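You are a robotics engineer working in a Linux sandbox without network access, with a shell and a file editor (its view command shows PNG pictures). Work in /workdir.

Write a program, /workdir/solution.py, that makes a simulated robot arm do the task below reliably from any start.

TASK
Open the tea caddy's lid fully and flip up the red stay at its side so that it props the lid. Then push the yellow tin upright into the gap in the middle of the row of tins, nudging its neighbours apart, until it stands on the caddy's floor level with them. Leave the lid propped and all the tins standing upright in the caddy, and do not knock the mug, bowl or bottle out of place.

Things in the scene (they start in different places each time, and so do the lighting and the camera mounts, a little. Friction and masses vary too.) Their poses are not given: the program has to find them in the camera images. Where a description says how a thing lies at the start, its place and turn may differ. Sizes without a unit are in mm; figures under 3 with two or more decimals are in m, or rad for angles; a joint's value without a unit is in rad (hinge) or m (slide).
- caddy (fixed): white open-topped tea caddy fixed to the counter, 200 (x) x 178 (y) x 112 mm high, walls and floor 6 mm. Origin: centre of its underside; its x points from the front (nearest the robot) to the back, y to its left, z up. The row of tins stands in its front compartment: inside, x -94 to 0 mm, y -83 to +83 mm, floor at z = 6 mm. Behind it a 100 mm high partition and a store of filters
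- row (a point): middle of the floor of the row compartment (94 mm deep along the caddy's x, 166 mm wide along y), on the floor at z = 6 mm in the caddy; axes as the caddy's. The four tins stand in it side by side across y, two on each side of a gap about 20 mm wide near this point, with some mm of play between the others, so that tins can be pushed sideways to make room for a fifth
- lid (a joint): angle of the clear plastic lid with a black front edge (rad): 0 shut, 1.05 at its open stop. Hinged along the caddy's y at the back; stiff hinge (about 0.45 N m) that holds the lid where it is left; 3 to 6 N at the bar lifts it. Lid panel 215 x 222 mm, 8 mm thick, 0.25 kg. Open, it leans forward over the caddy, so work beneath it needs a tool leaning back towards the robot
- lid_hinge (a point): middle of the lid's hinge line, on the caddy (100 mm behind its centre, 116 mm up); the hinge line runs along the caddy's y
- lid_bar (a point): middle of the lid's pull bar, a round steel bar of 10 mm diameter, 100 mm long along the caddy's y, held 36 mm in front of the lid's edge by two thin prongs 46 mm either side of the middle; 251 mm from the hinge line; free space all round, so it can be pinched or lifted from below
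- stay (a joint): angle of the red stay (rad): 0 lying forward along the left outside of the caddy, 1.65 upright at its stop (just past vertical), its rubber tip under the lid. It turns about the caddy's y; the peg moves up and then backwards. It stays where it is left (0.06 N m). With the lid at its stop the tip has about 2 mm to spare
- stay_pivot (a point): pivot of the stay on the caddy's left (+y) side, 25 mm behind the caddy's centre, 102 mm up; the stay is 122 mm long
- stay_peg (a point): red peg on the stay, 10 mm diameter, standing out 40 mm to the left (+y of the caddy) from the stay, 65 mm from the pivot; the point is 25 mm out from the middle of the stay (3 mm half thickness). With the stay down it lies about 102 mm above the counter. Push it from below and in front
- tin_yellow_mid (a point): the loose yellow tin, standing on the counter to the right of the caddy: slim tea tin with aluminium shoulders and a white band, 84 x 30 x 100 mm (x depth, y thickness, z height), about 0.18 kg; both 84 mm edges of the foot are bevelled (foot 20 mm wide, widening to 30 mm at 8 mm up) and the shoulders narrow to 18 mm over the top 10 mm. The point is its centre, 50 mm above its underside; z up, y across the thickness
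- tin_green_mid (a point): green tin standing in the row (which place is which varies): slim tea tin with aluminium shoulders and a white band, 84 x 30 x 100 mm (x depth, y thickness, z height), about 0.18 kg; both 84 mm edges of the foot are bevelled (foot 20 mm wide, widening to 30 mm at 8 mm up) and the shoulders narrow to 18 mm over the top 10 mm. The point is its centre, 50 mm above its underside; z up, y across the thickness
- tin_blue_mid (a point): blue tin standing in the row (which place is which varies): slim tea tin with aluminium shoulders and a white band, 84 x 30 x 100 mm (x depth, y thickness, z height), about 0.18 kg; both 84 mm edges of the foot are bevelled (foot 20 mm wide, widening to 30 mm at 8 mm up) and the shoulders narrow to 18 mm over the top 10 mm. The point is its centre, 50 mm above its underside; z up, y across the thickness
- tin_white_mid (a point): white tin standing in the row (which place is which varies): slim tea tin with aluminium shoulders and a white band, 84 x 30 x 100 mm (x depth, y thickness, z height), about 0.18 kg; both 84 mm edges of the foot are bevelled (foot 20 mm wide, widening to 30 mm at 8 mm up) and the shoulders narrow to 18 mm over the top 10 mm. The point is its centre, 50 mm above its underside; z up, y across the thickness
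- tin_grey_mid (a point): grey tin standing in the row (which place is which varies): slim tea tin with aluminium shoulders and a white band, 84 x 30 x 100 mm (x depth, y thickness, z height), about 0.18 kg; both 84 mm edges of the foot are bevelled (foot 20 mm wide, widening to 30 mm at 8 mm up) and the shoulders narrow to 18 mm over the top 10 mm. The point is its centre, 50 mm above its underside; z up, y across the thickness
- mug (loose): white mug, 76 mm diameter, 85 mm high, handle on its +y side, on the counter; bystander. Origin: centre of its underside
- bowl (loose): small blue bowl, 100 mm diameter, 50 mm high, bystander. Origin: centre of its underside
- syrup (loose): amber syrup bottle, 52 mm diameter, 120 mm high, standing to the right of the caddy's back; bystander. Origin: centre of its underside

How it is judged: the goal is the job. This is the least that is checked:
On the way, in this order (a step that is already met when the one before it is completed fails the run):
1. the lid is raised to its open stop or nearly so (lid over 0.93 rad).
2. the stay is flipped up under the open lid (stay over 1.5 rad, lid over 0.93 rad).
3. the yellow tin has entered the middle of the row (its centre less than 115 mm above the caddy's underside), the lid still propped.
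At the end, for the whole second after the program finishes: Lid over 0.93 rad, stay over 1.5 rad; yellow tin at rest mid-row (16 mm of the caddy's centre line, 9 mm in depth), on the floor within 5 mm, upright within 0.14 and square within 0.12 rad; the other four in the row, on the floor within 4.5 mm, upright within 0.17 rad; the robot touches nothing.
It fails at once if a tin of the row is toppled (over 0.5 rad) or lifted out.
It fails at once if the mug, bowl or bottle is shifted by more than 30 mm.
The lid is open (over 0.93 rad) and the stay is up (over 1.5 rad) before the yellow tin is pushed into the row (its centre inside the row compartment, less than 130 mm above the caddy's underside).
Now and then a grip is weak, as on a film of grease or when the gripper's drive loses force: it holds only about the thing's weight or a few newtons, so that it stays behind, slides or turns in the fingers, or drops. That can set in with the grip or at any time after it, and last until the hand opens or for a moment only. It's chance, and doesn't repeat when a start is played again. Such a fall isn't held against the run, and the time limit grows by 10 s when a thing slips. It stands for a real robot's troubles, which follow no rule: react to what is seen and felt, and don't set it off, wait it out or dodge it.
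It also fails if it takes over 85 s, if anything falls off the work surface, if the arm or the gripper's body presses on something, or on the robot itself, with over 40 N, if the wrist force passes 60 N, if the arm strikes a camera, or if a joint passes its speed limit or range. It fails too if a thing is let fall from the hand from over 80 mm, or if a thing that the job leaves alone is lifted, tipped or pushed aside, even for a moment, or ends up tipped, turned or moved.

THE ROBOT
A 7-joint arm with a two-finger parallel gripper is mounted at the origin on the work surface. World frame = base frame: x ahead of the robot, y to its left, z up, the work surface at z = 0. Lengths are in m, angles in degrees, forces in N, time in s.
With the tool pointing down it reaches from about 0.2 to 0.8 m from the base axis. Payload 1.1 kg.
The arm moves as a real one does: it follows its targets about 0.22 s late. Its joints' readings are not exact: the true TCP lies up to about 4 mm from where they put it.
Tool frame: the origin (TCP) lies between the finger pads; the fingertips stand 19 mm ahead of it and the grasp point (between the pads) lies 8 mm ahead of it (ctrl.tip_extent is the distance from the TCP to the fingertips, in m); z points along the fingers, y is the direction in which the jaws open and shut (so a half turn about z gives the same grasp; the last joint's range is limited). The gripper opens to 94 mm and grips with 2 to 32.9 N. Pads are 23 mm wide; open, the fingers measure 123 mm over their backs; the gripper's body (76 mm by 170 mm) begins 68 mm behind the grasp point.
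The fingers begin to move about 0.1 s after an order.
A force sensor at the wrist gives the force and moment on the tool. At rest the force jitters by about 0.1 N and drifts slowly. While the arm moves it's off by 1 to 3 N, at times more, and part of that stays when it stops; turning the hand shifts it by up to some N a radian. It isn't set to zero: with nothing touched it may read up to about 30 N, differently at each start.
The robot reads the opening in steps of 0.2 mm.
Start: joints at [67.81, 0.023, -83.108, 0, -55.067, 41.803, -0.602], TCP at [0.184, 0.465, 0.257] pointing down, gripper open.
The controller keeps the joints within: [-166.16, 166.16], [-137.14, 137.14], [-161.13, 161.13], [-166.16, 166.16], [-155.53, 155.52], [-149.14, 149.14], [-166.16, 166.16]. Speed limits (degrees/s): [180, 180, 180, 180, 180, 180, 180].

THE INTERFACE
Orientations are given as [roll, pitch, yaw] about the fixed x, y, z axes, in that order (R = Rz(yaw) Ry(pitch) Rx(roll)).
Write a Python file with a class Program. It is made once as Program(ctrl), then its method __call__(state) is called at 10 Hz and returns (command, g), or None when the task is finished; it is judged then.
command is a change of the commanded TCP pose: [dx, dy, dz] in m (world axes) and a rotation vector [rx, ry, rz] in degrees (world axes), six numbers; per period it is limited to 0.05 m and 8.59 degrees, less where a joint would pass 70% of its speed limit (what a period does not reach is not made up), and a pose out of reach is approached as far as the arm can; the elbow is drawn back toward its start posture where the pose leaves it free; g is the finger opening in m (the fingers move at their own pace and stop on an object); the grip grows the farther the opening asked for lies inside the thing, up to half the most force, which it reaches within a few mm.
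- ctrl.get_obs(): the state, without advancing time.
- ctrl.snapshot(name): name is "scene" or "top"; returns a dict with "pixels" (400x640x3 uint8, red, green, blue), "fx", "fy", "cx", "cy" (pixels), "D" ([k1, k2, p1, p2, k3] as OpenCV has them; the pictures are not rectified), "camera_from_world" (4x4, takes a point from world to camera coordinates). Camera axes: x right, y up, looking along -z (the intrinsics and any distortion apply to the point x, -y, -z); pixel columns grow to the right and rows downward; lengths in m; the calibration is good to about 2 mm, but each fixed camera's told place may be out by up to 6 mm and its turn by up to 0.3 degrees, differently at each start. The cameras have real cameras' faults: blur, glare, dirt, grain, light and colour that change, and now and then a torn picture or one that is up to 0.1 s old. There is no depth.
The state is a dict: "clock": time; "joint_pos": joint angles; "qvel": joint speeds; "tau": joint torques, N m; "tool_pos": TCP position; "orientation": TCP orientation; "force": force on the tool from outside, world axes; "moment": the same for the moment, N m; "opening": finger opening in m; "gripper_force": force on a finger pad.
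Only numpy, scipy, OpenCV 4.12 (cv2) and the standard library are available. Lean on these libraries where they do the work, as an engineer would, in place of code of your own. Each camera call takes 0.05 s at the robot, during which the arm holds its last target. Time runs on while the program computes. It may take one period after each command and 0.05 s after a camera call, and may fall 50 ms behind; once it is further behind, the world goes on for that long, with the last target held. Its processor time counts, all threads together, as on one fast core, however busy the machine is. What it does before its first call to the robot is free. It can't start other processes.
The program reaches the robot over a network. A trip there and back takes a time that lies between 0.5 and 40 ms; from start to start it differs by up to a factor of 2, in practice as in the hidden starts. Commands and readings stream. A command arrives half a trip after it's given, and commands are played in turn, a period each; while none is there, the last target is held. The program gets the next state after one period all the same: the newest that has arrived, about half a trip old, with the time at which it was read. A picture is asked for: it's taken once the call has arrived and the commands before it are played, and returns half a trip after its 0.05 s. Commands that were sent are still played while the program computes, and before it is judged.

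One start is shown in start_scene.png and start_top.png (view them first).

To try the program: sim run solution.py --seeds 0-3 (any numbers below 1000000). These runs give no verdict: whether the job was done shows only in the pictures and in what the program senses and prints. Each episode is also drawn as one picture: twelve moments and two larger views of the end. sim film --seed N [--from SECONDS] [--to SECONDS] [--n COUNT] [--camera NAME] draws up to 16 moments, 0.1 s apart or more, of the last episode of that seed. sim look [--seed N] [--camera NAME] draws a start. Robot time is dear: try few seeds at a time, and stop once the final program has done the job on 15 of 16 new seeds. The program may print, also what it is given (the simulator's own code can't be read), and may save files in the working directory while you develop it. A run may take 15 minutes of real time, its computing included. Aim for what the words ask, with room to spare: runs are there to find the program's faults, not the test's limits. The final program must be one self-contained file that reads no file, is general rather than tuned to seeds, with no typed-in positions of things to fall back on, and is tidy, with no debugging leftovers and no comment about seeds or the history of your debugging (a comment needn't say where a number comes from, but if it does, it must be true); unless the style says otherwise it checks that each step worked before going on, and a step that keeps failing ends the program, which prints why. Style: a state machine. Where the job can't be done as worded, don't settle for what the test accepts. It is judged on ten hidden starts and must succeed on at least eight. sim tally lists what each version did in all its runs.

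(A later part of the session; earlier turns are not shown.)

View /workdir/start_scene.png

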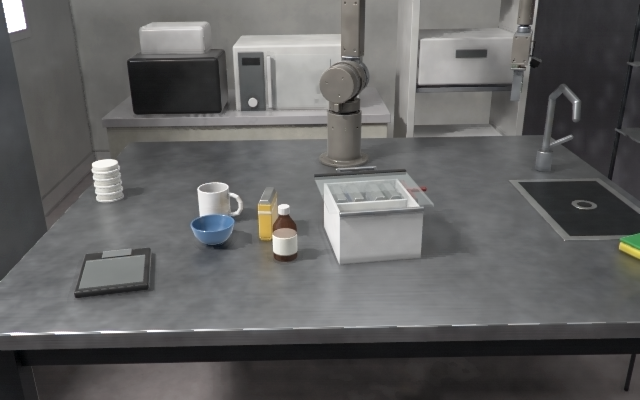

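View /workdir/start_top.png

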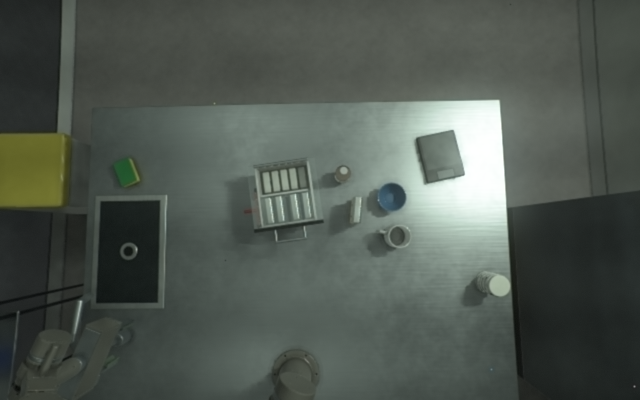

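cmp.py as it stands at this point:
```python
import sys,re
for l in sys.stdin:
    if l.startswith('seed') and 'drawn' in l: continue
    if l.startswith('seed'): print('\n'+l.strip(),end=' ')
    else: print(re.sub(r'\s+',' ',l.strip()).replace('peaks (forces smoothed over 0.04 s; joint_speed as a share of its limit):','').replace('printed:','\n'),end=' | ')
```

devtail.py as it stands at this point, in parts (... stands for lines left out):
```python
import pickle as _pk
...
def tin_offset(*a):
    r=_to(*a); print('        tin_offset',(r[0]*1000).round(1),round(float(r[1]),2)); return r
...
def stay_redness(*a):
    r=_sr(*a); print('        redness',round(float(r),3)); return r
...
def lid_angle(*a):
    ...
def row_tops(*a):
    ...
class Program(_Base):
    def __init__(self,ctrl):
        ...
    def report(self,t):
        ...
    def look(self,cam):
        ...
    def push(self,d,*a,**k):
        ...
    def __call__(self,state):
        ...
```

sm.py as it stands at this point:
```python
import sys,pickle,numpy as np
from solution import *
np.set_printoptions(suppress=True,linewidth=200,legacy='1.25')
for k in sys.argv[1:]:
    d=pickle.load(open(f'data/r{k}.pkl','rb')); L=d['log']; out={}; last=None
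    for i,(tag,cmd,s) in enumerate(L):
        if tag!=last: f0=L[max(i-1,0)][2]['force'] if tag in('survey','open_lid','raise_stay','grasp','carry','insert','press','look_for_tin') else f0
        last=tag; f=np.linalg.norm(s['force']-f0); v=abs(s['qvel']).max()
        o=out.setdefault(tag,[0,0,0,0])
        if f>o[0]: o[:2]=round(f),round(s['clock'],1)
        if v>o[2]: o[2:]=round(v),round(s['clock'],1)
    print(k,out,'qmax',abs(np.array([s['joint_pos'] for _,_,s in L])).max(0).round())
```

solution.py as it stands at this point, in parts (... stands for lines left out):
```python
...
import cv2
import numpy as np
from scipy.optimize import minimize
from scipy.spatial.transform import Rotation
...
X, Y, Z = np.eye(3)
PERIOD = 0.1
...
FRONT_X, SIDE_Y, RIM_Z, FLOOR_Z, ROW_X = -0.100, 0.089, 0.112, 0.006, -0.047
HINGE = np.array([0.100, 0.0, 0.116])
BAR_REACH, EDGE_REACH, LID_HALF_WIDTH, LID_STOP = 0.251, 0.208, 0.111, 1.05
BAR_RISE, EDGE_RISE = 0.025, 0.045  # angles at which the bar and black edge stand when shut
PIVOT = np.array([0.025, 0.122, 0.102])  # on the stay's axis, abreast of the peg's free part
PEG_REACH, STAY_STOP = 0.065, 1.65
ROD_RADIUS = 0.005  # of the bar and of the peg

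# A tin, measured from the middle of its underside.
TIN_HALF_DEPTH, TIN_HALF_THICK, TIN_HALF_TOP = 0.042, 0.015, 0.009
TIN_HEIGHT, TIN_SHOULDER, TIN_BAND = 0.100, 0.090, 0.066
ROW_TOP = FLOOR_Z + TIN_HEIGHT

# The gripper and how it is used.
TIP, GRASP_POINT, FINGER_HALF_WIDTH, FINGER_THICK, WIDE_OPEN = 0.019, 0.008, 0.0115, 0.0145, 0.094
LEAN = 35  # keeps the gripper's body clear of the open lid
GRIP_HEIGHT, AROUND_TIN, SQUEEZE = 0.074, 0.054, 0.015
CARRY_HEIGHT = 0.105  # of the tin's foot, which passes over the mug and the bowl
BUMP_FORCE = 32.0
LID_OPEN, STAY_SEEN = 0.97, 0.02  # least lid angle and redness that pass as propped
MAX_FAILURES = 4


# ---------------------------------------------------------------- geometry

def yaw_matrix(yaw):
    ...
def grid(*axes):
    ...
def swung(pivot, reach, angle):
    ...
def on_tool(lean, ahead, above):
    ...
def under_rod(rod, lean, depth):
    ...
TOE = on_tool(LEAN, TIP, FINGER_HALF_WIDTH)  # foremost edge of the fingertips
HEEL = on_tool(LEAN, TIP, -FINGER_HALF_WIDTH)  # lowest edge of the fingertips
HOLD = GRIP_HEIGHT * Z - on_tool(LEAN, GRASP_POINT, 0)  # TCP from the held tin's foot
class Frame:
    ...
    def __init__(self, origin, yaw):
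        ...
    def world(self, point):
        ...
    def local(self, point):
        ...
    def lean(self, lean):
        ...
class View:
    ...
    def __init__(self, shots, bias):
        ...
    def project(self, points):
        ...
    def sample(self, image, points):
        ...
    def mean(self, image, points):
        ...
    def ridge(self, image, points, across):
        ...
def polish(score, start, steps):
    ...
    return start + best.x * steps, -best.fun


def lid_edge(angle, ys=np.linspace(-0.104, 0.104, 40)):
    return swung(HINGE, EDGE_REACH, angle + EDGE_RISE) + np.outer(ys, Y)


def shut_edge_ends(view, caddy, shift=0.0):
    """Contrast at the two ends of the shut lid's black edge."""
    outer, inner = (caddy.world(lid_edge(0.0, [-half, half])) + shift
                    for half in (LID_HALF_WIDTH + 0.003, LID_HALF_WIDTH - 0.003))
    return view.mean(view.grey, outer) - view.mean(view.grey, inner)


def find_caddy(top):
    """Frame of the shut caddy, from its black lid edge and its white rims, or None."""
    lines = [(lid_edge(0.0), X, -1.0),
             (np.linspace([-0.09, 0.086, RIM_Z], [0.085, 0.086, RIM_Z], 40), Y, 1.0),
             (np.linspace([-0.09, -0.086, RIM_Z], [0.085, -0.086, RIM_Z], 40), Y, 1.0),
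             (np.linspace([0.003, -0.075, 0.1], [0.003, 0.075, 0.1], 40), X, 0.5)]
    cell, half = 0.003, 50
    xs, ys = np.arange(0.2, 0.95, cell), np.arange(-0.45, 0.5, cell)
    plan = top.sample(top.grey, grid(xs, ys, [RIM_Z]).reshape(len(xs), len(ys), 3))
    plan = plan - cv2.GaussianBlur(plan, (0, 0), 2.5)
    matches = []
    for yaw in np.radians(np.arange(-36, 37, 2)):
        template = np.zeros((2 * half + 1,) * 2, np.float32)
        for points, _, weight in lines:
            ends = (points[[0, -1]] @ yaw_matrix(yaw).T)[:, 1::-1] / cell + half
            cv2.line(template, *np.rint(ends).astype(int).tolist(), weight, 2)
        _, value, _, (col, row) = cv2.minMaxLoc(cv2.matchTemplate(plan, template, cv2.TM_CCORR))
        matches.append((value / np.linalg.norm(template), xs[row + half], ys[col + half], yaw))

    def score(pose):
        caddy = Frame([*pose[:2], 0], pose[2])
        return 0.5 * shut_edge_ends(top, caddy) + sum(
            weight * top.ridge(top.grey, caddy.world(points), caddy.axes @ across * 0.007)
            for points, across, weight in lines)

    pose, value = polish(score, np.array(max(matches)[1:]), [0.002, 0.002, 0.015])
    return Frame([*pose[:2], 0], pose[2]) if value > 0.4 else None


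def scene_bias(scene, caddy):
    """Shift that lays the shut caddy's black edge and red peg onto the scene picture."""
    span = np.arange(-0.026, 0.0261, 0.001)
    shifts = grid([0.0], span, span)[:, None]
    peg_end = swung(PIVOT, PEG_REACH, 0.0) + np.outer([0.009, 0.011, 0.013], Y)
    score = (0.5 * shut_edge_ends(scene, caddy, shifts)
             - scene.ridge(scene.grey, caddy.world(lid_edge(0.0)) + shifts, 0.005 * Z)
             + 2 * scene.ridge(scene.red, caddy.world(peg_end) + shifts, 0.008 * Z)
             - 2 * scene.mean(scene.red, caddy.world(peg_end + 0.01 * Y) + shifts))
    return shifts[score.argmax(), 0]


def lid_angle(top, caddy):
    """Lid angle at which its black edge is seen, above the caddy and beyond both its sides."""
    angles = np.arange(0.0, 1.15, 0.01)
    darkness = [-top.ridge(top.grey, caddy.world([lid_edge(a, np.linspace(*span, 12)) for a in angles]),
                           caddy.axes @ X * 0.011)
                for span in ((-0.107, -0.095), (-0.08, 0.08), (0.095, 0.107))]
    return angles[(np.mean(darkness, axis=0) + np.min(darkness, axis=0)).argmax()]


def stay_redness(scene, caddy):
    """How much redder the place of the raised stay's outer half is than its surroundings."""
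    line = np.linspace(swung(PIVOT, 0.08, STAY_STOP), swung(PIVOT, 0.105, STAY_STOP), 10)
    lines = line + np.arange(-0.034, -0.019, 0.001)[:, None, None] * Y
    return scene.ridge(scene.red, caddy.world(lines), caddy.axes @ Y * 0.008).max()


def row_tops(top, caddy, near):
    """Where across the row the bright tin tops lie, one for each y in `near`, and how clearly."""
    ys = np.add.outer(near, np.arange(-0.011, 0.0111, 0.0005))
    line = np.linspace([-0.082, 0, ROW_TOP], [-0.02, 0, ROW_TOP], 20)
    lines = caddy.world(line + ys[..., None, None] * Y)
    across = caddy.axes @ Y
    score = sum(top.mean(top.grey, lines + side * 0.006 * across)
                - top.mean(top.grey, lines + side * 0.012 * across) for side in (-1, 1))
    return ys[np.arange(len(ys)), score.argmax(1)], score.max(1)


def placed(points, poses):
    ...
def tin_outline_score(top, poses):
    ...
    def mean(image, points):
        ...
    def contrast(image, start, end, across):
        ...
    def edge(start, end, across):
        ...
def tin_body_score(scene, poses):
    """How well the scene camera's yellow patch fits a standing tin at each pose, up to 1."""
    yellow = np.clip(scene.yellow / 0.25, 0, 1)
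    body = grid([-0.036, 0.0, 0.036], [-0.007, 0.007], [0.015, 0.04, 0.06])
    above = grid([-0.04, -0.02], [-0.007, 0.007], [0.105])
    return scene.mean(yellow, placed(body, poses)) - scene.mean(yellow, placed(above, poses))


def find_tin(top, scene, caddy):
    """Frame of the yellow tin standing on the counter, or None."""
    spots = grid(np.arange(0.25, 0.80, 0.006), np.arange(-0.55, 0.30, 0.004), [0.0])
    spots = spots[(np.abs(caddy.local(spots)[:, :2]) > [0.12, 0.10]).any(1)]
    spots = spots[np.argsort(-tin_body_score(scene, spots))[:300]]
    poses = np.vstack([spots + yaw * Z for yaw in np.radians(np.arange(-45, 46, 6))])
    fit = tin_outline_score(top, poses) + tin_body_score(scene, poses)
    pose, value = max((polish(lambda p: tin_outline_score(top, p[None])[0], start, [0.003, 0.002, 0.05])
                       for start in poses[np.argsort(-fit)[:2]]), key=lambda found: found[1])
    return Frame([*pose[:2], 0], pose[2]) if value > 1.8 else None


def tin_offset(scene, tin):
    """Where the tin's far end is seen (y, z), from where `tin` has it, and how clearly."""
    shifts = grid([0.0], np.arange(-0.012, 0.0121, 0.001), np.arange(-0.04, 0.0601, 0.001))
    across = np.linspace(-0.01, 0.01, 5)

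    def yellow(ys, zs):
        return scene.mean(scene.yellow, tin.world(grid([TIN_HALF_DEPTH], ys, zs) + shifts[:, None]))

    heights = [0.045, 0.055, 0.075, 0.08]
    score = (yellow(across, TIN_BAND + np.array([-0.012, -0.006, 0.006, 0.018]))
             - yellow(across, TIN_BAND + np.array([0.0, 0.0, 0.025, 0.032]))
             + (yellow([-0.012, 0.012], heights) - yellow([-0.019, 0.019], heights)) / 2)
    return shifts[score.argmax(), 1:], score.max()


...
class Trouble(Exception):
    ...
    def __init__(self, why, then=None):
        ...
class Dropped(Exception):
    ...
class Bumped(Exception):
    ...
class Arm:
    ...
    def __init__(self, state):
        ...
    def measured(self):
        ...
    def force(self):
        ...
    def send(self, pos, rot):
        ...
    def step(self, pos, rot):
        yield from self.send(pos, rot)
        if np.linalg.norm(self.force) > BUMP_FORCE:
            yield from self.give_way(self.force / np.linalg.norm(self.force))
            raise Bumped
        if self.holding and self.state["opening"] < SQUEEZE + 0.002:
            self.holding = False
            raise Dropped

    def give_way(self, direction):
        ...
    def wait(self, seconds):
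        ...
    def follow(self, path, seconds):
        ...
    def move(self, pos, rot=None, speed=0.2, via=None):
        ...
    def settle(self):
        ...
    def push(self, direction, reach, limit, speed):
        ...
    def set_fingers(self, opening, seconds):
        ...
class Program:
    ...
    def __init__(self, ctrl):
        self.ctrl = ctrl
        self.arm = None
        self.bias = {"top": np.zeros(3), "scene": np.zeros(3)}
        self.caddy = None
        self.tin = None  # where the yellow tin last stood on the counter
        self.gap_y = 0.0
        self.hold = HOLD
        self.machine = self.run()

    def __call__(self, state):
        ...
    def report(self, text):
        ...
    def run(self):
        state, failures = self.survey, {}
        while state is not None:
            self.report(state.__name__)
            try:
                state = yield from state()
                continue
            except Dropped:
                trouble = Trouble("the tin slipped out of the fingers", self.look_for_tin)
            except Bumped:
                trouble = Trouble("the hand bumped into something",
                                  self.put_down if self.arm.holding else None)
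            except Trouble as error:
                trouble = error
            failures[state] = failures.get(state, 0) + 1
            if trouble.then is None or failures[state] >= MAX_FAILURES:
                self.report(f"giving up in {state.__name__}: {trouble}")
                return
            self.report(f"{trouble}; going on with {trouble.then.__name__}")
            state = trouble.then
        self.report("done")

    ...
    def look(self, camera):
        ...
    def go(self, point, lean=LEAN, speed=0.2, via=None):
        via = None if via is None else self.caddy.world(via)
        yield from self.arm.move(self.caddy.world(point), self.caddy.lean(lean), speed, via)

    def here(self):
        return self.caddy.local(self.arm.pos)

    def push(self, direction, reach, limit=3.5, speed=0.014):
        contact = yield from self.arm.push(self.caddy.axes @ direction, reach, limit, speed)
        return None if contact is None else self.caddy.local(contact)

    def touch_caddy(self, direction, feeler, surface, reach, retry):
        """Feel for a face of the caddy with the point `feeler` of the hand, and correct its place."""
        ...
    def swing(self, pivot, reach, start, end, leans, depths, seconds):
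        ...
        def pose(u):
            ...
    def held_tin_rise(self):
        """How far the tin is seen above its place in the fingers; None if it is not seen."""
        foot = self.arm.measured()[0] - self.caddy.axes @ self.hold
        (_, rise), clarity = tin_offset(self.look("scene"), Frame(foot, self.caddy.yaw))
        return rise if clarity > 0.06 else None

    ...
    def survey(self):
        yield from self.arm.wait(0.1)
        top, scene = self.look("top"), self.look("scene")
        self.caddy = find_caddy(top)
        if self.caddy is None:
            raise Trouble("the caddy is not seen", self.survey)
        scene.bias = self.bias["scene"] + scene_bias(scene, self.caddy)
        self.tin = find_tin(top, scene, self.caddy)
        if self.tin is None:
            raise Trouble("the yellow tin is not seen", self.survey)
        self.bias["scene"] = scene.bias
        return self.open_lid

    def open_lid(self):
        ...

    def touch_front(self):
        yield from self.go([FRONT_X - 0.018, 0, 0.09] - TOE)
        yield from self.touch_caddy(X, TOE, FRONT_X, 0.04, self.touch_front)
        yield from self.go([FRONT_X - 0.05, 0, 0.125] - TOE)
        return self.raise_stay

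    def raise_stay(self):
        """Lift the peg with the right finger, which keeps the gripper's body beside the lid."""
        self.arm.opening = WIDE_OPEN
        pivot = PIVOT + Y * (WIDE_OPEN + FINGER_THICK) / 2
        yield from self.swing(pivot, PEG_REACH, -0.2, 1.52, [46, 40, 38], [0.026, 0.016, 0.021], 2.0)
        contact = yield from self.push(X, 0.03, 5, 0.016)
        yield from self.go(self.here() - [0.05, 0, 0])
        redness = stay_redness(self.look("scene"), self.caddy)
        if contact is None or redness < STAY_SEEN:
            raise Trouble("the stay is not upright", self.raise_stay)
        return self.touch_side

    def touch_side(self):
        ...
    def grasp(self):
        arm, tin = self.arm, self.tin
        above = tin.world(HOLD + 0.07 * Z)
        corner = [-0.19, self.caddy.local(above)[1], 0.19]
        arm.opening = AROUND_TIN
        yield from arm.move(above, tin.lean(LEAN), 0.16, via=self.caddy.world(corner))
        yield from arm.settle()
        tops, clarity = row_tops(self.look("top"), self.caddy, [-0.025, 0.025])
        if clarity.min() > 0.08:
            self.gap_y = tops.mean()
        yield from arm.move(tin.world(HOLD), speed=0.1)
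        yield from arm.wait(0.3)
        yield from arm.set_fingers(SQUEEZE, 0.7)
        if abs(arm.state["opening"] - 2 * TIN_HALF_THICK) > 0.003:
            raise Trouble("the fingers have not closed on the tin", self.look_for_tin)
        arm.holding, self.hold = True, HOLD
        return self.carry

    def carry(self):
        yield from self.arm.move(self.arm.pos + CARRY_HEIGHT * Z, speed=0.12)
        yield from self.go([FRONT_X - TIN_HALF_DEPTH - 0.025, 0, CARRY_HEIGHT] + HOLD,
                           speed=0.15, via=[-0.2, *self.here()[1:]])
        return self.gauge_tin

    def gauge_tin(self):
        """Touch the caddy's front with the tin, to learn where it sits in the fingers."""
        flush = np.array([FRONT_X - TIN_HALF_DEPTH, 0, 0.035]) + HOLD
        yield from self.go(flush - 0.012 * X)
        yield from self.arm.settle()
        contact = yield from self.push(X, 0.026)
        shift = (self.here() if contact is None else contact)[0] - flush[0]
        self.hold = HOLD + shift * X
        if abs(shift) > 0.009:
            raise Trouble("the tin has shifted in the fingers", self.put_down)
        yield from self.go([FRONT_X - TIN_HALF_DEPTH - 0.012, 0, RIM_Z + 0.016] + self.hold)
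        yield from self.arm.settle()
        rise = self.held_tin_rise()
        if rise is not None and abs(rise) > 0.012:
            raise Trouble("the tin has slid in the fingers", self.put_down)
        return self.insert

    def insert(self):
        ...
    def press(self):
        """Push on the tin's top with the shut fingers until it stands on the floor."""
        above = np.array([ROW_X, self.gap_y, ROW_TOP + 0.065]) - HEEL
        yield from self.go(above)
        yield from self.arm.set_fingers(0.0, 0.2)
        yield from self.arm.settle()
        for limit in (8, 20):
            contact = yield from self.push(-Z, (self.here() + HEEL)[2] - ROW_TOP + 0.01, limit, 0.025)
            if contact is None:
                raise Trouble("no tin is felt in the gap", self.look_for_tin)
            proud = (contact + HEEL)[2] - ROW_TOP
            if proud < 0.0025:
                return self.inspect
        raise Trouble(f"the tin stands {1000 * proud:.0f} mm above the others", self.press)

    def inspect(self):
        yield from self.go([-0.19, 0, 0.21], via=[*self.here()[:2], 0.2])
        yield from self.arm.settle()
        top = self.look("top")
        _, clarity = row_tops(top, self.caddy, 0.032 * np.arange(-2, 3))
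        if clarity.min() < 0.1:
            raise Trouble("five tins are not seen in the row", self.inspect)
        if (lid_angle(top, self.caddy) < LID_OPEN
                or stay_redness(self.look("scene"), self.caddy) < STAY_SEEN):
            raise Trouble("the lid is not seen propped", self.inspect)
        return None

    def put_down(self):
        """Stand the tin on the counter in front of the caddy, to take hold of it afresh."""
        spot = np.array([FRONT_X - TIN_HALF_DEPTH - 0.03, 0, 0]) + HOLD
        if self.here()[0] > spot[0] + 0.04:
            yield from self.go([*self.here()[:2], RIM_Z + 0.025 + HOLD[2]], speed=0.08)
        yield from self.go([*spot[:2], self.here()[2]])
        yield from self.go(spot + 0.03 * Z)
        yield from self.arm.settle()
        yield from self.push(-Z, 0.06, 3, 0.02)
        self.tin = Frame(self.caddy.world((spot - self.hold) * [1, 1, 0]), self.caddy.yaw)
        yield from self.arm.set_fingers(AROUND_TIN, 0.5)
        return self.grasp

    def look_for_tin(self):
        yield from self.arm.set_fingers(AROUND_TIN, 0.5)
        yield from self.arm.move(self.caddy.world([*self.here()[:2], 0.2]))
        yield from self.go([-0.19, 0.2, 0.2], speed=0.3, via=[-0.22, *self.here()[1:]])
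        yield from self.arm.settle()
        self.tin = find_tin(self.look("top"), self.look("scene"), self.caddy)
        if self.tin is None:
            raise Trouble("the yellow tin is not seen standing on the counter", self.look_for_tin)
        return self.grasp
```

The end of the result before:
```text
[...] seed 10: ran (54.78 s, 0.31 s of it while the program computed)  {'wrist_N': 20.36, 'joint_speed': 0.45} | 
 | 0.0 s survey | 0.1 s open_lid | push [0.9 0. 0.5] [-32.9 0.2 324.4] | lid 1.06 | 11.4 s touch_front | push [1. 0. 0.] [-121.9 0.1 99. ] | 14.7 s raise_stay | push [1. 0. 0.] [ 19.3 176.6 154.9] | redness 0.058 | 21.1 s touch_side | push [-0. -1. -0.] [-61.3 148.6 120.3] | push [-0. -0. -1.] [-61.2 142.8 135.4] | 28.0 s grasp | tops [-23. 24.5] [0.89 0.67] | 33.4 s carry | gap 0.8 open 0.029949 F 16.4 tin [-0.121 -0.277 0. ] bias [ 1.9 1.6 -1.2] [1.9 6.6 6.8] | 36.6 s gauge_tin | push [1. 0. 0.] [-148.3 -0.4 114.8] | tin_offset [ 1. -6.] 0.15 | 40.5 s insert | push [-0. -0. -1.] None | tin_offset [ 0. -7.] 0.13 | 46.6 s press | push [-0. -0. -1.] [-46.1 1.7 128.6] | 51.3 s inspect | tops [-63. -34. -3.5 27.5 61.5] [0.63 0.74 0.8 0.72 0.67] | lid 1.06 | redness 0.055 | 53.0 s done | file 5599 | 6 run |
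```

```bash
cd /workdir; cat > st.py <<'E'
import pickle,glob
from solution import *
o=[]
for f in sorted(glob.glob('data/r*.pkl')):
    d=pickle.load(open(f,'rb')); c=Frame(*d['caddy'])
    if len(d['pics'][0])<5: continue
    ims=[]
    P=[p for p in d['pics'] if p[1]=='scene' and p[0] in('survey','raise_stay')][:2]
    v=View(P[1][3],P[1][4]); ctr=v.project(c.world([.03,.1,.16])); S=3
    im=cv2.warpAffine(P[1][3][0]['pixels'],np.array([[S,0,110-S*ctr[0]],[0,S,150-S*ctr[1]]]),(220,300),flags=cv2.INTER_CUBIC)
    r=cv2.warpAffine(v.red,np.array([[S,0,110-S*ctr[0]],[0,S,150-S*ctr[1]]]),(220,300))
    cv2.putText(im,f[5:-4],(5,15),0,.5,(255,0,0)); o.append(np.vstack([im,np.dstack([(r*600+60).clip(0,255).astype(np.uint8)]*3)]))
while len(o)%6: o.append(o[0]*0)
cv2.imwrite('o.png',np.vstack([np.hstack(o[i:i+6]) for i in range(0,len(o),6)])[:,:,::-1])
E
python3 st.py
```

View /workdir/o.png

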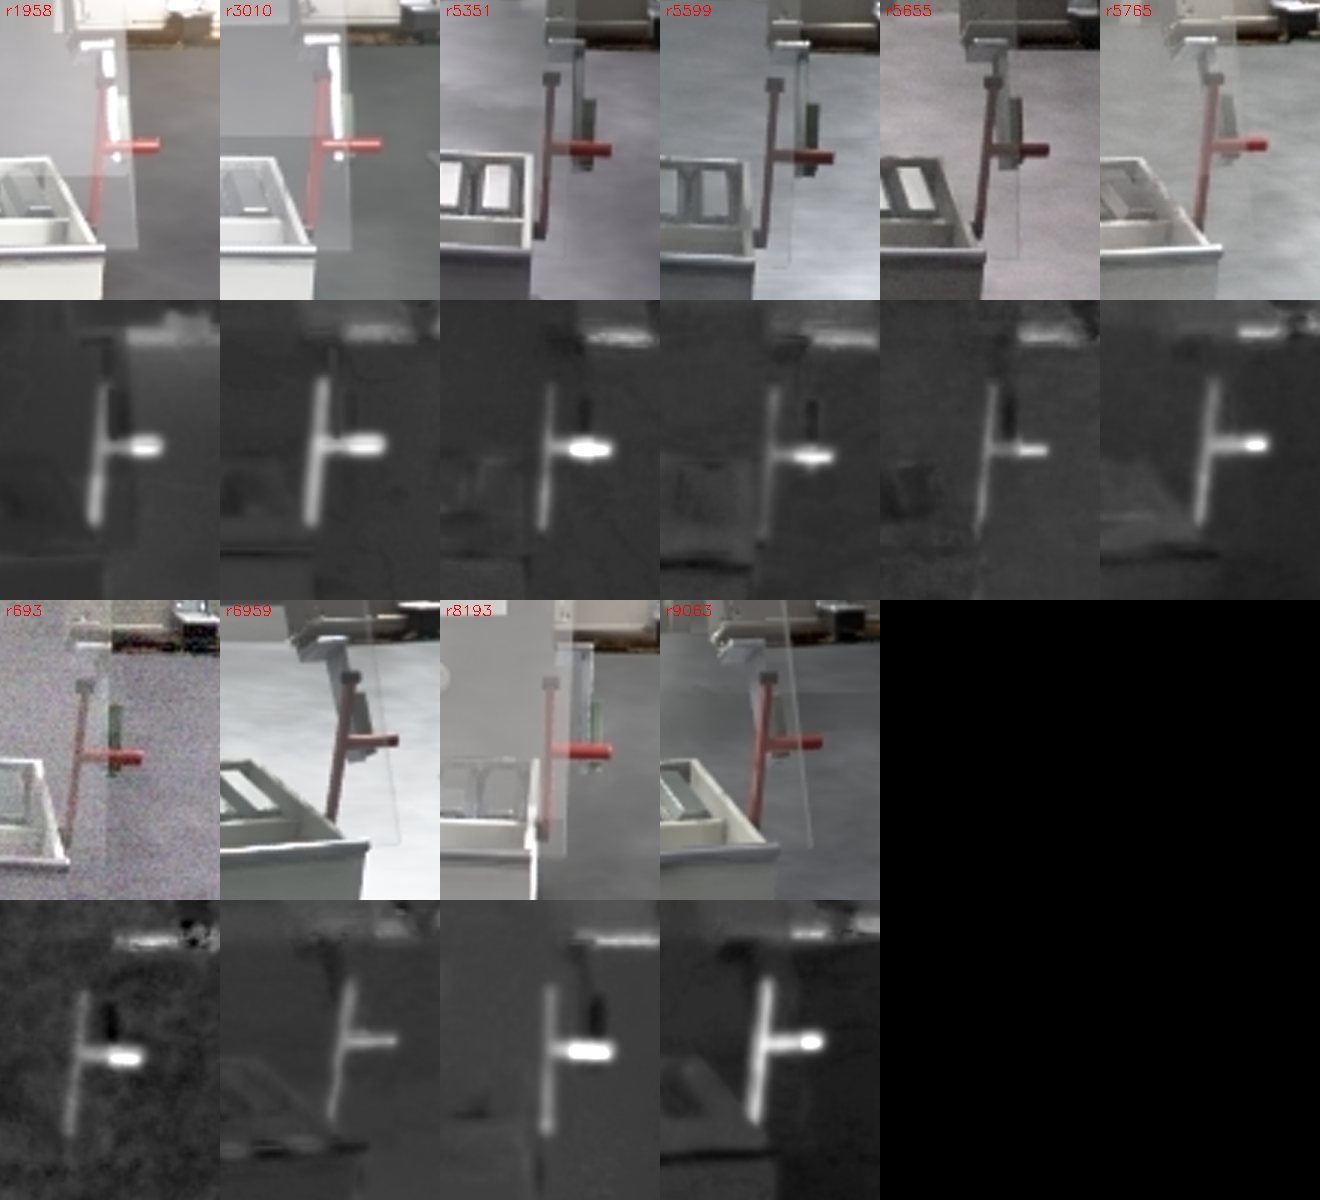

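```bash
cd /workdir; python3 - <<'E'
import re
s=open('solution.py').read()
def rep(a,b):
    global s
    assert a in s,a
    s=s.replace(a,b)
def cut(a,b,new=''):
    global s
    i=s.index(a); j=s.index(b,i); s=s[:i]+new+s[j:]
cut('def shut_edge_ends','def find_caddy')
cut('def scene_bias','def lid_angle')
rep('''        return 0.5 * shut_edge_ends(top, caddy) + sum(
''','''        outer, inner = (top.mean(top.grey, caddy.world(lid_edge(0.0, [-end, end])))
                        for end in (LID_HALF_WIDTH + 0.003, LID_HALF_WIDTH - 0.003))
        return 0.5 * (outer - inner) + sum(
''')
cut('def stay_redness','def row_tops','''def find_raised_stay(scene, caddy):
    """Shift that lays the upright stay and its peg onto the scene picture, or None if not seen."""
    span = np.arange(-0.028, 0.0281, 0.001)
    shifts = grid([0.0], span, span)[:, None]
    stay = np.linspace(*(swung(PIVOT, reach, STAY_STOP) for reach in (0.03, 0.105)), 20) - 0.027 * Y
    peg = swung(PIVOT, PEG_REACH, STAY_STOP) + np.outer(np.linspace(-0.015, 0.012, 10), Y)
    stay_red = scene.ridge(scene.red, caddy.world(stay) + shifts, 0.008 * Y)
    peg_red = scene.ridge(scene.red, caddy.world(peg) + shifts, 0.009 * Z)
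    best = (stay_red.clip(0) * peg_red.clip(0)).argmax()
    return shifts[best, 0] if min(stay_red[best], peg_red[best]) > 0.02 else None


''')
cut('def find_tin(','    poses = np.vstack','''def find_tin(top, scene, caddy, near=None):
    """Frame of the yellow tin standing on the counter, or None.

    It is sought wherever either camera sees yellow, and around the point `near`.
    """
    xs, ys = np.arange(0.25, 0.80, 0.006), np.arange(-0.65, 0.30, 0.004)
    spots = grid(xs, ys, [0.0])
    free = (np.abs(caddy.local(spots)[:, :2]) > [0.12, 0.10]).any(1)
    side = grid([-0.025, 0.0, 0.025], [TIN_HALF_THICK], [0.035])
    likely = np.zeros(len(spots), np.uint8)
    likely[np.argsort(-tin_body_score(scene, spots) * free)[:100]] = 1
    likely[np.argsort(-top.mean(top.yellow, placed(side, spots)) * free)[:10]] = 1
    if near is not None:
        likely[np.linalg.norm((spots - near)[:, :2], axis=1) < 0.025] = 1
    likely = cv2.dilate(likely.reshape(len(xs), len(ys)), np.ones((7, 9), np.uint8)).ravel()
    spots = spots[free & (likely > 0)]
''')
rep("fit = tin_outline_score(top, poses) + tin_body_score(scene, poses)","fit = np.concatenate([tin_outline_score(top, part) for part in np.array_split(poses, 16)])")
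rep("np.arange(-45, 46, 6)","np.arange(-42, 43, 7)")
rep("np.argsort(-fit)[:2]","np.argsort(-fit)[:4]")
rep('''        scene.bias = self.bias["scene"] + scene_bias(scene, self.caddy)
''','')
rep('''        self.bias["scene"] = scene.bias
''','')
rep('''        redness = stay_redness(self.look("scene"), self.caddy)
        if contact is None or redness < STAY_SEEN:
            raise Trouble("the stay is not upright", self.raise_stay)
''','''        shift = find_raised_stay(self.look("scene"), self.caddy)
        at_stop = under_rod(swung(pivot, PEG_REACH, STAY_STOP), 38, 0.021)
        if contact is None or contact[0] < at_stop[0] - 0.006 or shift is None:
            raise Trouble("the stay is not upright", self.raise_stay)
        self.bias["scene"] = self.bias["scene"] + shift
''')
rep('''or stay_redness(self.look("scene"), self.caddy) < STAY_SEEN)''','''or find_raised_stay(self.look("scene"), self.caddy) is None)''')
rep("LID_OPEN, STAY_SEEN = 0.97, 0.02  # least lid angle and redness that pass as propped","LID_OPEN = 0.97  # least angle, as the camera has it, that passes for the stop")
open('solution.py','w').write(s)
t=open('devtail.py').read()
t=t.replace('stay_redness','find_raised_stay').replace("'        redness',round(float(r),3)","'        stay',None if r is None else (r*1000).round()")
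open('devtail.py','w').write(t)
E
cat > tv3.py <<'E'
import pickle,glob,time
import solution as S
from solution import *
np.set_printoptions(suppress=True,linewidth=200,precision=3,legacy='1.25')
print(under_rod(swung(PIVOT, PEG_REACH, STAY_STOP), 38, 0.021))
_p=S.polish; vals=[]
def pol(*a): r=_p(*a); vals.append(round(float(r[1]),2)); return r
S.polish=pol
for f in sorted(glob.glob('data/r*.pkl')):
    d=pickle.load(open(f,'rb')); c=Frame(*d['caddy']); P=d['pics']
    if len(P[0])<5: continue
    vals.clear(); t0=time.process_time()
    top,sc=View(P[0][3],0),View(P[1][3],0); s=find_caddy(top); t=find_tin(top,sc,s); t0=time.process_time()-t0
    tb=s.origin-c.origin; out=[]; sb=None
    for tag,n,st,sh,b in P[2:]:
        if n!='scene': continue
        if sb is None: sb=tb+find_raised_stay(View(sh,tb),c)
        if tag in('gauge_tin','insert'):
            r=tin_offset(View(sh,sb),Frame(st['tool_pos']-c.axes@HOLD,c.yaw)); out+=[(r[0]*1000).round(),round(float(r[1]),2)]
    g=[x['gripper_force'] for tag,_,x in d['log'] if tag in('carry','gauge_tin')] or [0]
    print(f,vals,s.local(t.origin),round(np.degrees(t.yaw)),round(t0,1),find_raised_stay(sc,s),(sb-tb)*1000,out,round(min(g),1))
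E
python3 tv3.py
```

```text
[0.018 0.122 0.155]
data/r1958.pkl [1.13, 2.53, 2.52, 2.52, 2.52] [-0.145 -0.407  0.   ] -5 0.8 None [ 0.  4. -4.] [array([-2.,  6.]), 0.15, array([-2.,  7.]), 0.18] 16.4
data/r3010.pkl [1.16, 2.64, 2.64, 2.64, 2.64] [ 0.025 -0.473  0.   ] -6 0.6 None [0. 9. 3.] [array([-3.,  6.]), 0.12, array([-3.,  5.]), 0.18] 16.4
data/r5351.pkl [1.17, 2.45, 2.45, 2.45, 2.45] [-0.118 -0.406  0.   ] -8 0.9 [ 0.     0.001 -0.028] [0. 3. 6.] [array([-4.,  3.]), 0.13, array([-6.,  2.]), 0.13] 16.4
data/r5599.pkl [1.12, 2.73, 2.73, 2.73, 2.73] [-0.121 -0.277  0.   ] -6 1.1 [ 0.     0.004 -0.028] [ 0.  8. -1.] [array([-2.,  2.]), 0.15, array([-4.,  2.]), 0.13] 16.4
data/r5655.pkl [1.21, 2.4, 2.4, 2.41, 2.4] [-0.132 -0.518  0.   ] 1 0.9 None [ 0.  3. -2.] [array([-7.,  6.]), 0.1, array([-2.,  6.]), 0.09] 16.4
data/r5765.pkl [1.06, 2.45, 2.45, 2.45, 2.45] [-0.073 -0.415  0.   ] 18 0.7 None [0. 0. 4.] [array([-2.,  2.]), 0.1, array([-2.,  3.]), 0.14] 16.4
data/r693.pkl [0.99, 2.61, 2.61, 2.61, 2.61] [-0.007 -0.331  0.   ] 16 1.0 None [ 0. -1.  3.] [] 0
data/r6959.pkl [1.21, 2.83, 2.83, 2.83, 2.83] [-0.076 -0.431  0.   ] 3 1.1 None [ 0. -6. -5.] [array([-5.,  4.]), 0.17, array([-5.,  4.]), 0.17] 16.4
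data/r8193.pkl [1.37, 2.38, 2.29, 2.38, 2.29] [-0.093 -0.194  0.   ] 17 0.7 [ 0.     0.004 -0.028] [0. 3. 1.] [array([-1.,  3.]), 0.1, array([-1.,  4.]), 0.08] 16.4
data/r9063.pkl [1.44, 1.84, 1.84, 1.88, 1.84] [-0.146 -0.275  0.   ] -14 1.0 None [ 0.  7. -6.] [array([-4.,  3.]), 0.2, array([-4.,  2.]), 0.19] 16.4
```

```bash
cd /workdir; python3 - <<'E'
s=open('solution.py').read()
def rep(a,b):
    global s
    assert a in s,a
    s=s.replace(a,b)
rep("np.arange(-0.028, 0.0281, 0.001)","np.arange(-0.022, 0.0221, 0.001)")
rep("0.100, 0.090, 0.066","0.100, 0.090, 0.069")
rep("[-0.012, -0.006, 0.006, 0.018]","[-0.012, -0.006, 0.006, 0.014]")
rep("[0.0, 0.0, 0.025, 0.032]","[0.0, 0.0, 0.023, 0.03]")
open('solution.py','w').write(s)
E
cat > tv4.py <<'E'
import sys,pickle,glob
import solution as S
from solution import *
outs=[]
_p=S.polish; vals=[]
def pol(*a): r=_p(*a); vals.append(round(float(r[1]),2)); return r
S.polish=pol
for f in sorted(glob.glob('data/r*.pkl')) if len(sys.argv)<2 else [f'data/r{k}.pkl' for k in sys.argv[1:]]:
    P=pickle.load(open(f,'rb'))['pics']; vals.clear()
    top,sc=View(P[0][3],0),View(P[1][3],0); c=find_caddy(top); t=find_tin(top,sc,c)
    for vw,s in((top,P[0][3][0]),(sc,P[1][3][0])):
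        ctr=vw.project(t.world([0,0,.06])); w=25 if vw is top else 40; Z_=110/w
        im=cv2.warpAffine(s['pixels'],np.array([[Z_,0,110-Z_*ctr[0]],[0,Z_,110-Z_*ctr[1]]]),(220,220),flags=cv2.INTER_CUBIC)
        for hy,z in((.009,.1),):
            Q=t.world([[-.042,-hy,z],[.042,-hy,z],[.042,hy,z],[-.042,hy,z]])
            cv2.polylines(im,[((vw.project(Q)-ctr)*Z_+110).round().astype(int)],True,(255,0,0))
        cv2.putText(im,f[5:-4]+' '+str(max(vals[1:])),(5,15),0,.5,(255,0,0)); outs.append(im)
while len(outs)%8: outs.append(outs[0]*0)
cv2.imwrite('o.png',np.vstack([np.hstack(outs[i:i+8]) for i in range(0,len(outs),8)])[:,:,::-1])
E
python3 tv4.py
```

View /workdir/o.png

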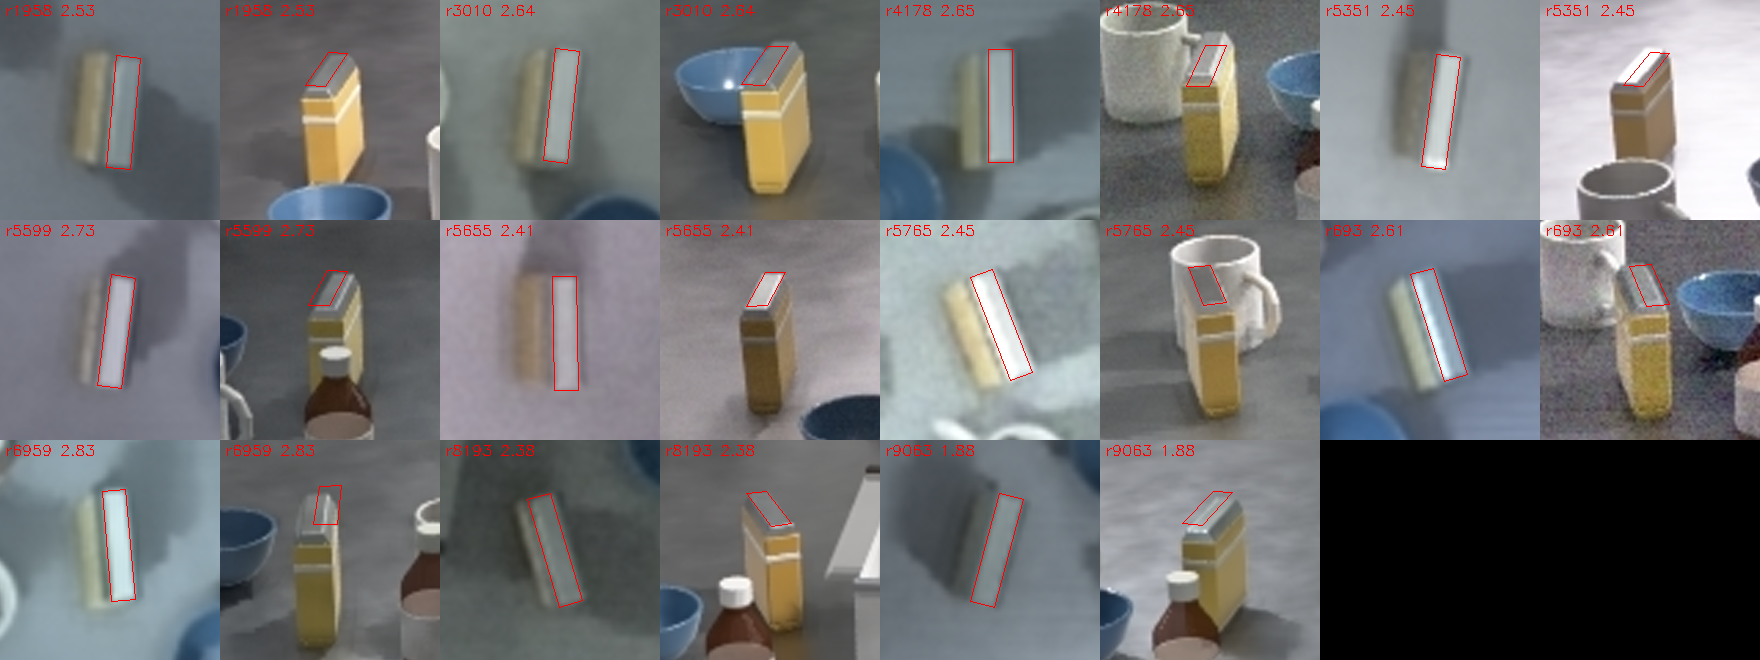

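```bash
cd /workdir; python3 - <<'E'
s=open('solution.py').read()
def rep(a,b):
    global s
    assert a in s,a
    s=s.replace(a,b)
def cut(a,b,new=''):
    global s
    i=s.index(a); j=s.index(b,i) if b else len(s); s=s[:i]+new+s[j:]
rep('''    yellow = np.clip(scene.yellow / 0.25, 0, 1)
''','''    yellow = cv2.dilate(np.clip(scene.yellow / 0.25, 0, 1), np.ones((1, 5), np.uint8))
''')
cut('def find_tin(','def tin_offset','''def counter_spots(caddy):
    """A grid of points on the counter, shaped (rows, columns, 3), and which are outside the caddy."""
    xs, ys = np.arange(0.25, 0.80, 0.006), np.arange(-0.65, 0.30, 0.004)
    spots = grid(xs, ys, [0.0]).reshape(len(xs), len(ys), 3)
    return spots, (np.abs(caddy.local(spots)[..., :2]) > [0.12, 0.10]).any(-1)


def best_pose(score, poses):
    """The pose (x, y, yaw) that scores highest, refined from the best of `poses`, and its score."""
    values = np.concatenate([score(part) for part in np.array_split(poses, 16)])
    pose, value = max((polish(lambda p: score(p[None])[0], start, [0.003, 0.002, 0.05])
                       for start in poses[np.argsort(-values)[:4]]), key=lambda found: found[1])
    return Frame([*pose[:2], 0], pose[2]), value


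def find_standing_tin(top, scene, caddy, near=None):
    """Frame of the yellow tin standing on the counter, or None.

    It is sought wherever either camera sees yellow, and around the point `near`.
    """
    spots, free = counter_spots(caddy)
    spots, shape = spots.reshape(-1, 3), free.shape
    side = grid([-0.025, 0.0, 0.025], [TIN_HALF_THICK], [0.035])
    likely = np.zeros(len(spots), np.uint8)
    likely[np.argsort(-tin_body_score(scene, spots) * free.ravel())[:130]] = 1
    likely[np.argsort(-top.mean(top.yellow, placed(side, spots)) * free.ravel())[:10]] = 1
    if near is not None:
        likely[np.linalg.norm((spots - near)[:, :2], axis=1) < 0.025] = 1
    likely = cv2.dilate(likely.reshape(shape), np.ones((7, 9), np.uint8))
    spots = spots[(free & (likely > 0)).ravel()]
    poses = np.vstack([spots + yaw * Z for yaw in np.radians(np.arange(-42, 43, 7))])
    tin, value = best_pose(lambda p: tin_outline_score(top, p) + 0.5 * tin_body_score(scene, p), poses)
    return tin if value > 1.8 else None


def find_fallen_tin(top, caddy):
    """Frame of the yellow tin lying flat, under its middle with x towards its foot, or None."""
    spots, free = counter_spots(caddy)
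    face_z = 2 * TIN_HALF_THICK
    plan = top.sample(top.yellow, spots + face_z * Z) * free
    patch = cv2.blur(cv2.erode(cv2.blur(plan, (3, 3)), np.ones((7, 9), np.uint8)), (3, 3))
    middle = np.unravel_index(patch.argmax(), patch.shape)
    if patch[middle] < 0.08:
        return None

    def score(poses):
        def yellow(xs, ys, z=face_z):
            return top.mean(top.yellow, placed(grid(xs, ys, [z]), poses))

        along, across = np.linspace(-0.01, 0.04, 6), np.linspace(-0.034, 0.034, 7)
        band, shoulder = TIN_HEIGHT / 2 - TIN_BAND, TIN_HEIGHT / 2 - TIN_SHOULDER
        total = (yellow([band - 0.008, band + 0.008, shoulder + 0.005], across)
                 - yellow([band, band, shoulder - 0.003], across)) * 2
        for side in (-1, 1):
            y = side * TIN_HALF_DEPTH
            outside = np.maximum(*(yellow(along, [y + side * 0.003], z) for z in (0.0, face_z)))
            inside = np.minimum(*(yellow(along, [y - side * 0.003], z) for z in (0.0, face_z)))
            total += inside - np.minimum(outside, inside)
        return total

    span = np.arange(-0.027, 0.0271, 0.003)
    return best_pose(score, spots[middle] + grid(span, span, np.radians(np.arange(0, 360, 8))))[0]


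''')
rep('''            outside = np.maximum(*(yellow(along, [y + side * 0.003], z) for z in (0.0, face_z)))
            inside = np.minimum(*(yellow(along, [y - side * 0.003], z) for z in (0.0, face_z)))
            total += inside - np.minimum(outside, inside)
''','''            inside, outside = (np.minimum(*(yellow(along, [y + side * step], z) for z in (0.0, face_z)))
                               for step in (-0.003, 0.003))
            total += inside - outside
''')
rep("self.tin = find_tin(top, scene, self.caddy)","self.tin = find_standing_tin(top, scene, self.caddy)")
rep('self.state["opening"] < SQUEEZE + 0.002','self.state["opening"] < self.opening + 0.002')
rep('''                trouble = Trouble("the tin slipped out of the fingers", self.look_for_tin)
''','''                over_gap = np.linalg.norm(self.foot()[:2] - [ROW_X, self.gap_y]) < 0.01
                trouble = Trouble("the tin slipped out of the fingers",
                                  self.press if over_gap else self.look_for_tin)
''')
rep('''                trouble = Trouble("the hand bumped into something",
                                  self.put_down if self.arm.holding else None)
''','''                carrying = state in (self.carry, self.gauge_tin, self.insert)
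                trouble = Trouble("the hand bumped into something", self.put_down if carrying else None)
''')
rep('''    def push(self, direction, reach, limit=3.5''','''    def foot(self):
        """Where the held tin's foot is, if it has kept its place in the fingers."""
        return self.caddy.local(self.arm.measured()[0]) - self.hold

    def push(self, direction, reach, limit=3.5''')
rep('''        foot = self.arm.measured()[0] - self.caddy.axes @ self.hold
        (_, rise), clarity = tin_offset(self.look("scene"), Frame(foot, self.caddy.yaw))
        return rise if clarity > 0.06 else None
''','''        return tin_rise(self.look("scene"), Frame(self.caddy.world(self.foot()), self.caddy.yaw))

    def take_hold(self, width, retry):
        yield from self.arm.set_fingers(width - SQUEEZE, 0.7)
        if abs(self.arm.state["opening"] - width) > 0.003:
            raise Trouble("the fingers have not closed on the tin", self.look_for_tin)
        if self.arm.state["gripper_force"] < 8:
            yield from self.arm.set_fingers(min(width + 0.02, WIDE_OPEN), 0.4)
            raise Trouble("the grip is weak", retry)
        self.arm.holding = True
''')
rep('''def tin_offset(scene, tin):
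    """Where the tin's far end is seen (y, z), from where `tin` has it, and how clearly."""''','''def tin_rise(scene, tin):
    """How far the tin's white band is seen above where the frame `tin` has it, or None."""''')
rep("    return shifts[score.argmax(), 1:], score.max()","    return shifts[score.argmax(), 2] if score.max() > 0.06 else None")
rep('''        yield from arm.set_fingers(SQUEEZE, 0.7)
        if abs(arm.state["opening"] - 2 * TIN_HALF_THICK) > 0.003:
            raise Trouble("the fingers have not closed on the tin", self.look_for_tin)
        arm.holding, self.hold = True, HOLD
''','''        self.hold = HOLD
        yield from self.take_hold(2 * TIN_HALF_THICK, self.grasp)
''')
rep('''        yield from self.arm.move(self.arm.pos + CARRY_HEIGHT * Z, speed=0.12)
''','''        yield from self.arm.move(self.arm.pos + CARRY_HEIGHT * Z, speed=0.12)
        if self.arm.state["opening"] < 2 * TIN_HALF_THICK - 0.003:
            yield from self.arm.move(self.arm.pos - (CARRY_HEIGHT - 0.03) * Z)
            raise Trouble("the fingers have slid up to the tin's shoulders", self.look_for_tin)
''')
rep("0, 0.035]) + HOLD","0, 0.04]) + HOLD")
rep("yield from self.go(spot + 0.03 * Z)","yield from self.go(spot + 0.035 * Z)")
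rep("abs(rise) > 0.012","abs(rise) > 0.013")
rep('''        above = np.array([ROW_X, self.gap_y, ROW_TOP + 0.065]) - HEEL
''','''        above = np.array([ROW_X, self.gap_y, ROW_TOP + 0.065]) - HEEL
        above[2] = max(above[2], self.here()[2])
''')
cut("    def look_for_tin",None,'''    def look_for_tin(self):
        """Move the arm out of the cameras' way and find the tin that was lost."""
        lost_at = self.caddy.world(self.foot())
        yield from self.arm.set_fingers(max(AROUND_TIN, self.arm.state["opening"] + 0.01), 0.4)
        yield from self.arm.move(self.caddy.world([*self.here()[:2], 0.2]))
        yield from self.go([-0.19, 0.22, 0.2], via=[-0.21, *self.here()[1:]])
        yield from self.arm.settle()
        top = self.look("top")
        self.tin = find_fallen_tin(top, self.caddy)
        if self.tin is not None:
            return self.stand_up
        self.tin = find_standing_tin(top, self.look("scene"), self.caddy, lost_at)
        if self.tin is None:
            raise Trouble("the yellow tin is not seen on the counter", self.look_for_tin)
        return self.grasp

    def stand_up(self):
        """Pinch the fallen tin across its depth, turn it upright and stand it before the caddy."""
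        arm, lying, lean = self.arm, self.tin, 40
        heading = np.angle(np.exp(1j * (lying.yaw - self.caddy.yaw)))
        jaws = Rotation.from_euler("z", np.pi if abs(heading) > np.radians(110) else 0.0)
        grip = np.array([TIN_HEIGHT / 2 - GRIP_HEIGHT, 0, TIN_HALF_THICK + 0.006])
        pick = lying.world(grip - on_tool(lean, GRASP_POINT, 0))
        arm.opening = WIDE_OPEN
        yield from arm.move(pick + 0.16 * Z, lying.lean(lean) * jaws, 0.16)
        yield from arm.move(pick + 0.04 * Z)
        yield from arm.settle()
        if (yield from arm.push(-Z, 0.04, 6, 0.03)) is not None:
            raise Trouble("the fingers do not pass the fallen tin", self.look_for_tin)
        yield from self.take_hold(2 * TIN_HALF_DEPTH, self.look_for_tin)
        yield from arm.move(pick + 0.16 * Z)

        spot = self.caddy.world([FRONT_X - 0.09, 0, 0])
        upright = Frame(spot, self.caddy.yaw + np.copysign(np.pi / 2, heading))
        place = upright.world([0.006, 0, GRIP_HEIGHT] - on_tool(lean - 90, GRASP_POINT, 0))
        yield from arm.move(place + 0.11 * Z, upright.lean(lean - 90) * jaws, 0.15)
        yield from arm.move(place + 0.018 * Z)
        yield from arm.settle()
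        yield from arm.push(-Z, 0.035, 3, 0.02)
        yield from arm.set_fingers(WIDE_OPEN, 0.4)
        yield from arm.move(arm.pos + 0.11 * Z)
        self.tin = Frame(spot, self.caddy.yaw)
        return self.grasp
''')
rep("self.tin = None  # where the yellow tin last stood on the counter","self.tin = None  # where the yellow tin was last found or left on the counter")
open('solution.py','w').write(s)
t=open('devtail.py').read()
t=t.replace('tin_offset','tin_rise').replace("(r[0]*1000).round(1),round(float(r[1]),2)","r and round(r*1000)")
open('devtail.py','w').write(t)
E
sed -i 's/find_tin(/find_standing_tin(/' tv4.py; python3 tv4.py
cat > inject.py <<'E'

_P=Program
class Program(_P):
    t0=None; done=False
    def __call__(self,state):
        r=super().__call__(state)
        if r is None: return r
        if self.tag==TAG and self.t0 is None: self.t0=state['clock']
        if self.t0 is not None and not self.done:
            dt=state['clock']-self.t0
            if DELAY<dt<DELAY+LEN: return r[0],OPEN
            if dt>=DELAY+LEN: self.done=True
        return r
E
(cat solution.py devtail.py; echo "TAG,DELAY,LEN,OPEN='carry',2.6,0.4,0.034"; cat inject.py) > dev.py; sim run dev.py --seeds 5 | python3 cmp.py
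```

View /workdir/o.png

```text

seed 5: ran (76.18 s, 1.72 s of it while the program computed)  {'wrist_N': 21.3, 'joint_speed': 0.58} | 
 | 0.0 s survey | 0.1 s open_lid | push [0.9 0. 0.5] [-31.9 0.3 324.9] | lid 1.04 | 11.9 s touch_front | push [1. 0. 0.] [-120.9 0.3 99.6] | 15.2 s raise_stay | push [1. 0. 0.] [ 19.2 176.6 154.8] | stay [0. 0. 3.] | 21.6 s touch_side | push [-0. -1. -0.] [-61.3 147.6 120.3] | push [-0. -0. -1.] [-61.1 142.8 135.4] | 28.7 s grasp | tops [-21.5 26.5] [0.79 0.79] | 35.0 s carry | gap 2.5 open 0.029949 F 16.4 tin [-0.007 -0.331 0. ] bias [ 0.9 2.8 -1.2] [0.9 2.8 1.8] | 38.3 s the tin slipped out of the fingers; going on with look_for_tin | 38.3 s look_for_tin | 41.5 s stand_up | 47.0 s the fingers do not pass the fallen tin; going on with look_for_tin | 47.0 s look_for_tin | 50.8 s stand_up | 56.3 s the fingers do not pass the fallen tin; going on with look_for_tin | 56.3 s look_for_tin | 60.1 s stand_up | 65.5 s the fingers do not pass the fallen tin; going on with look_for_tin | 65.5 s look_for_tin | 69.3 s stand_up | 74.8 s giving up in stand_up: the fingers do not pass the fallen tin | file 693 | 1 run |
```

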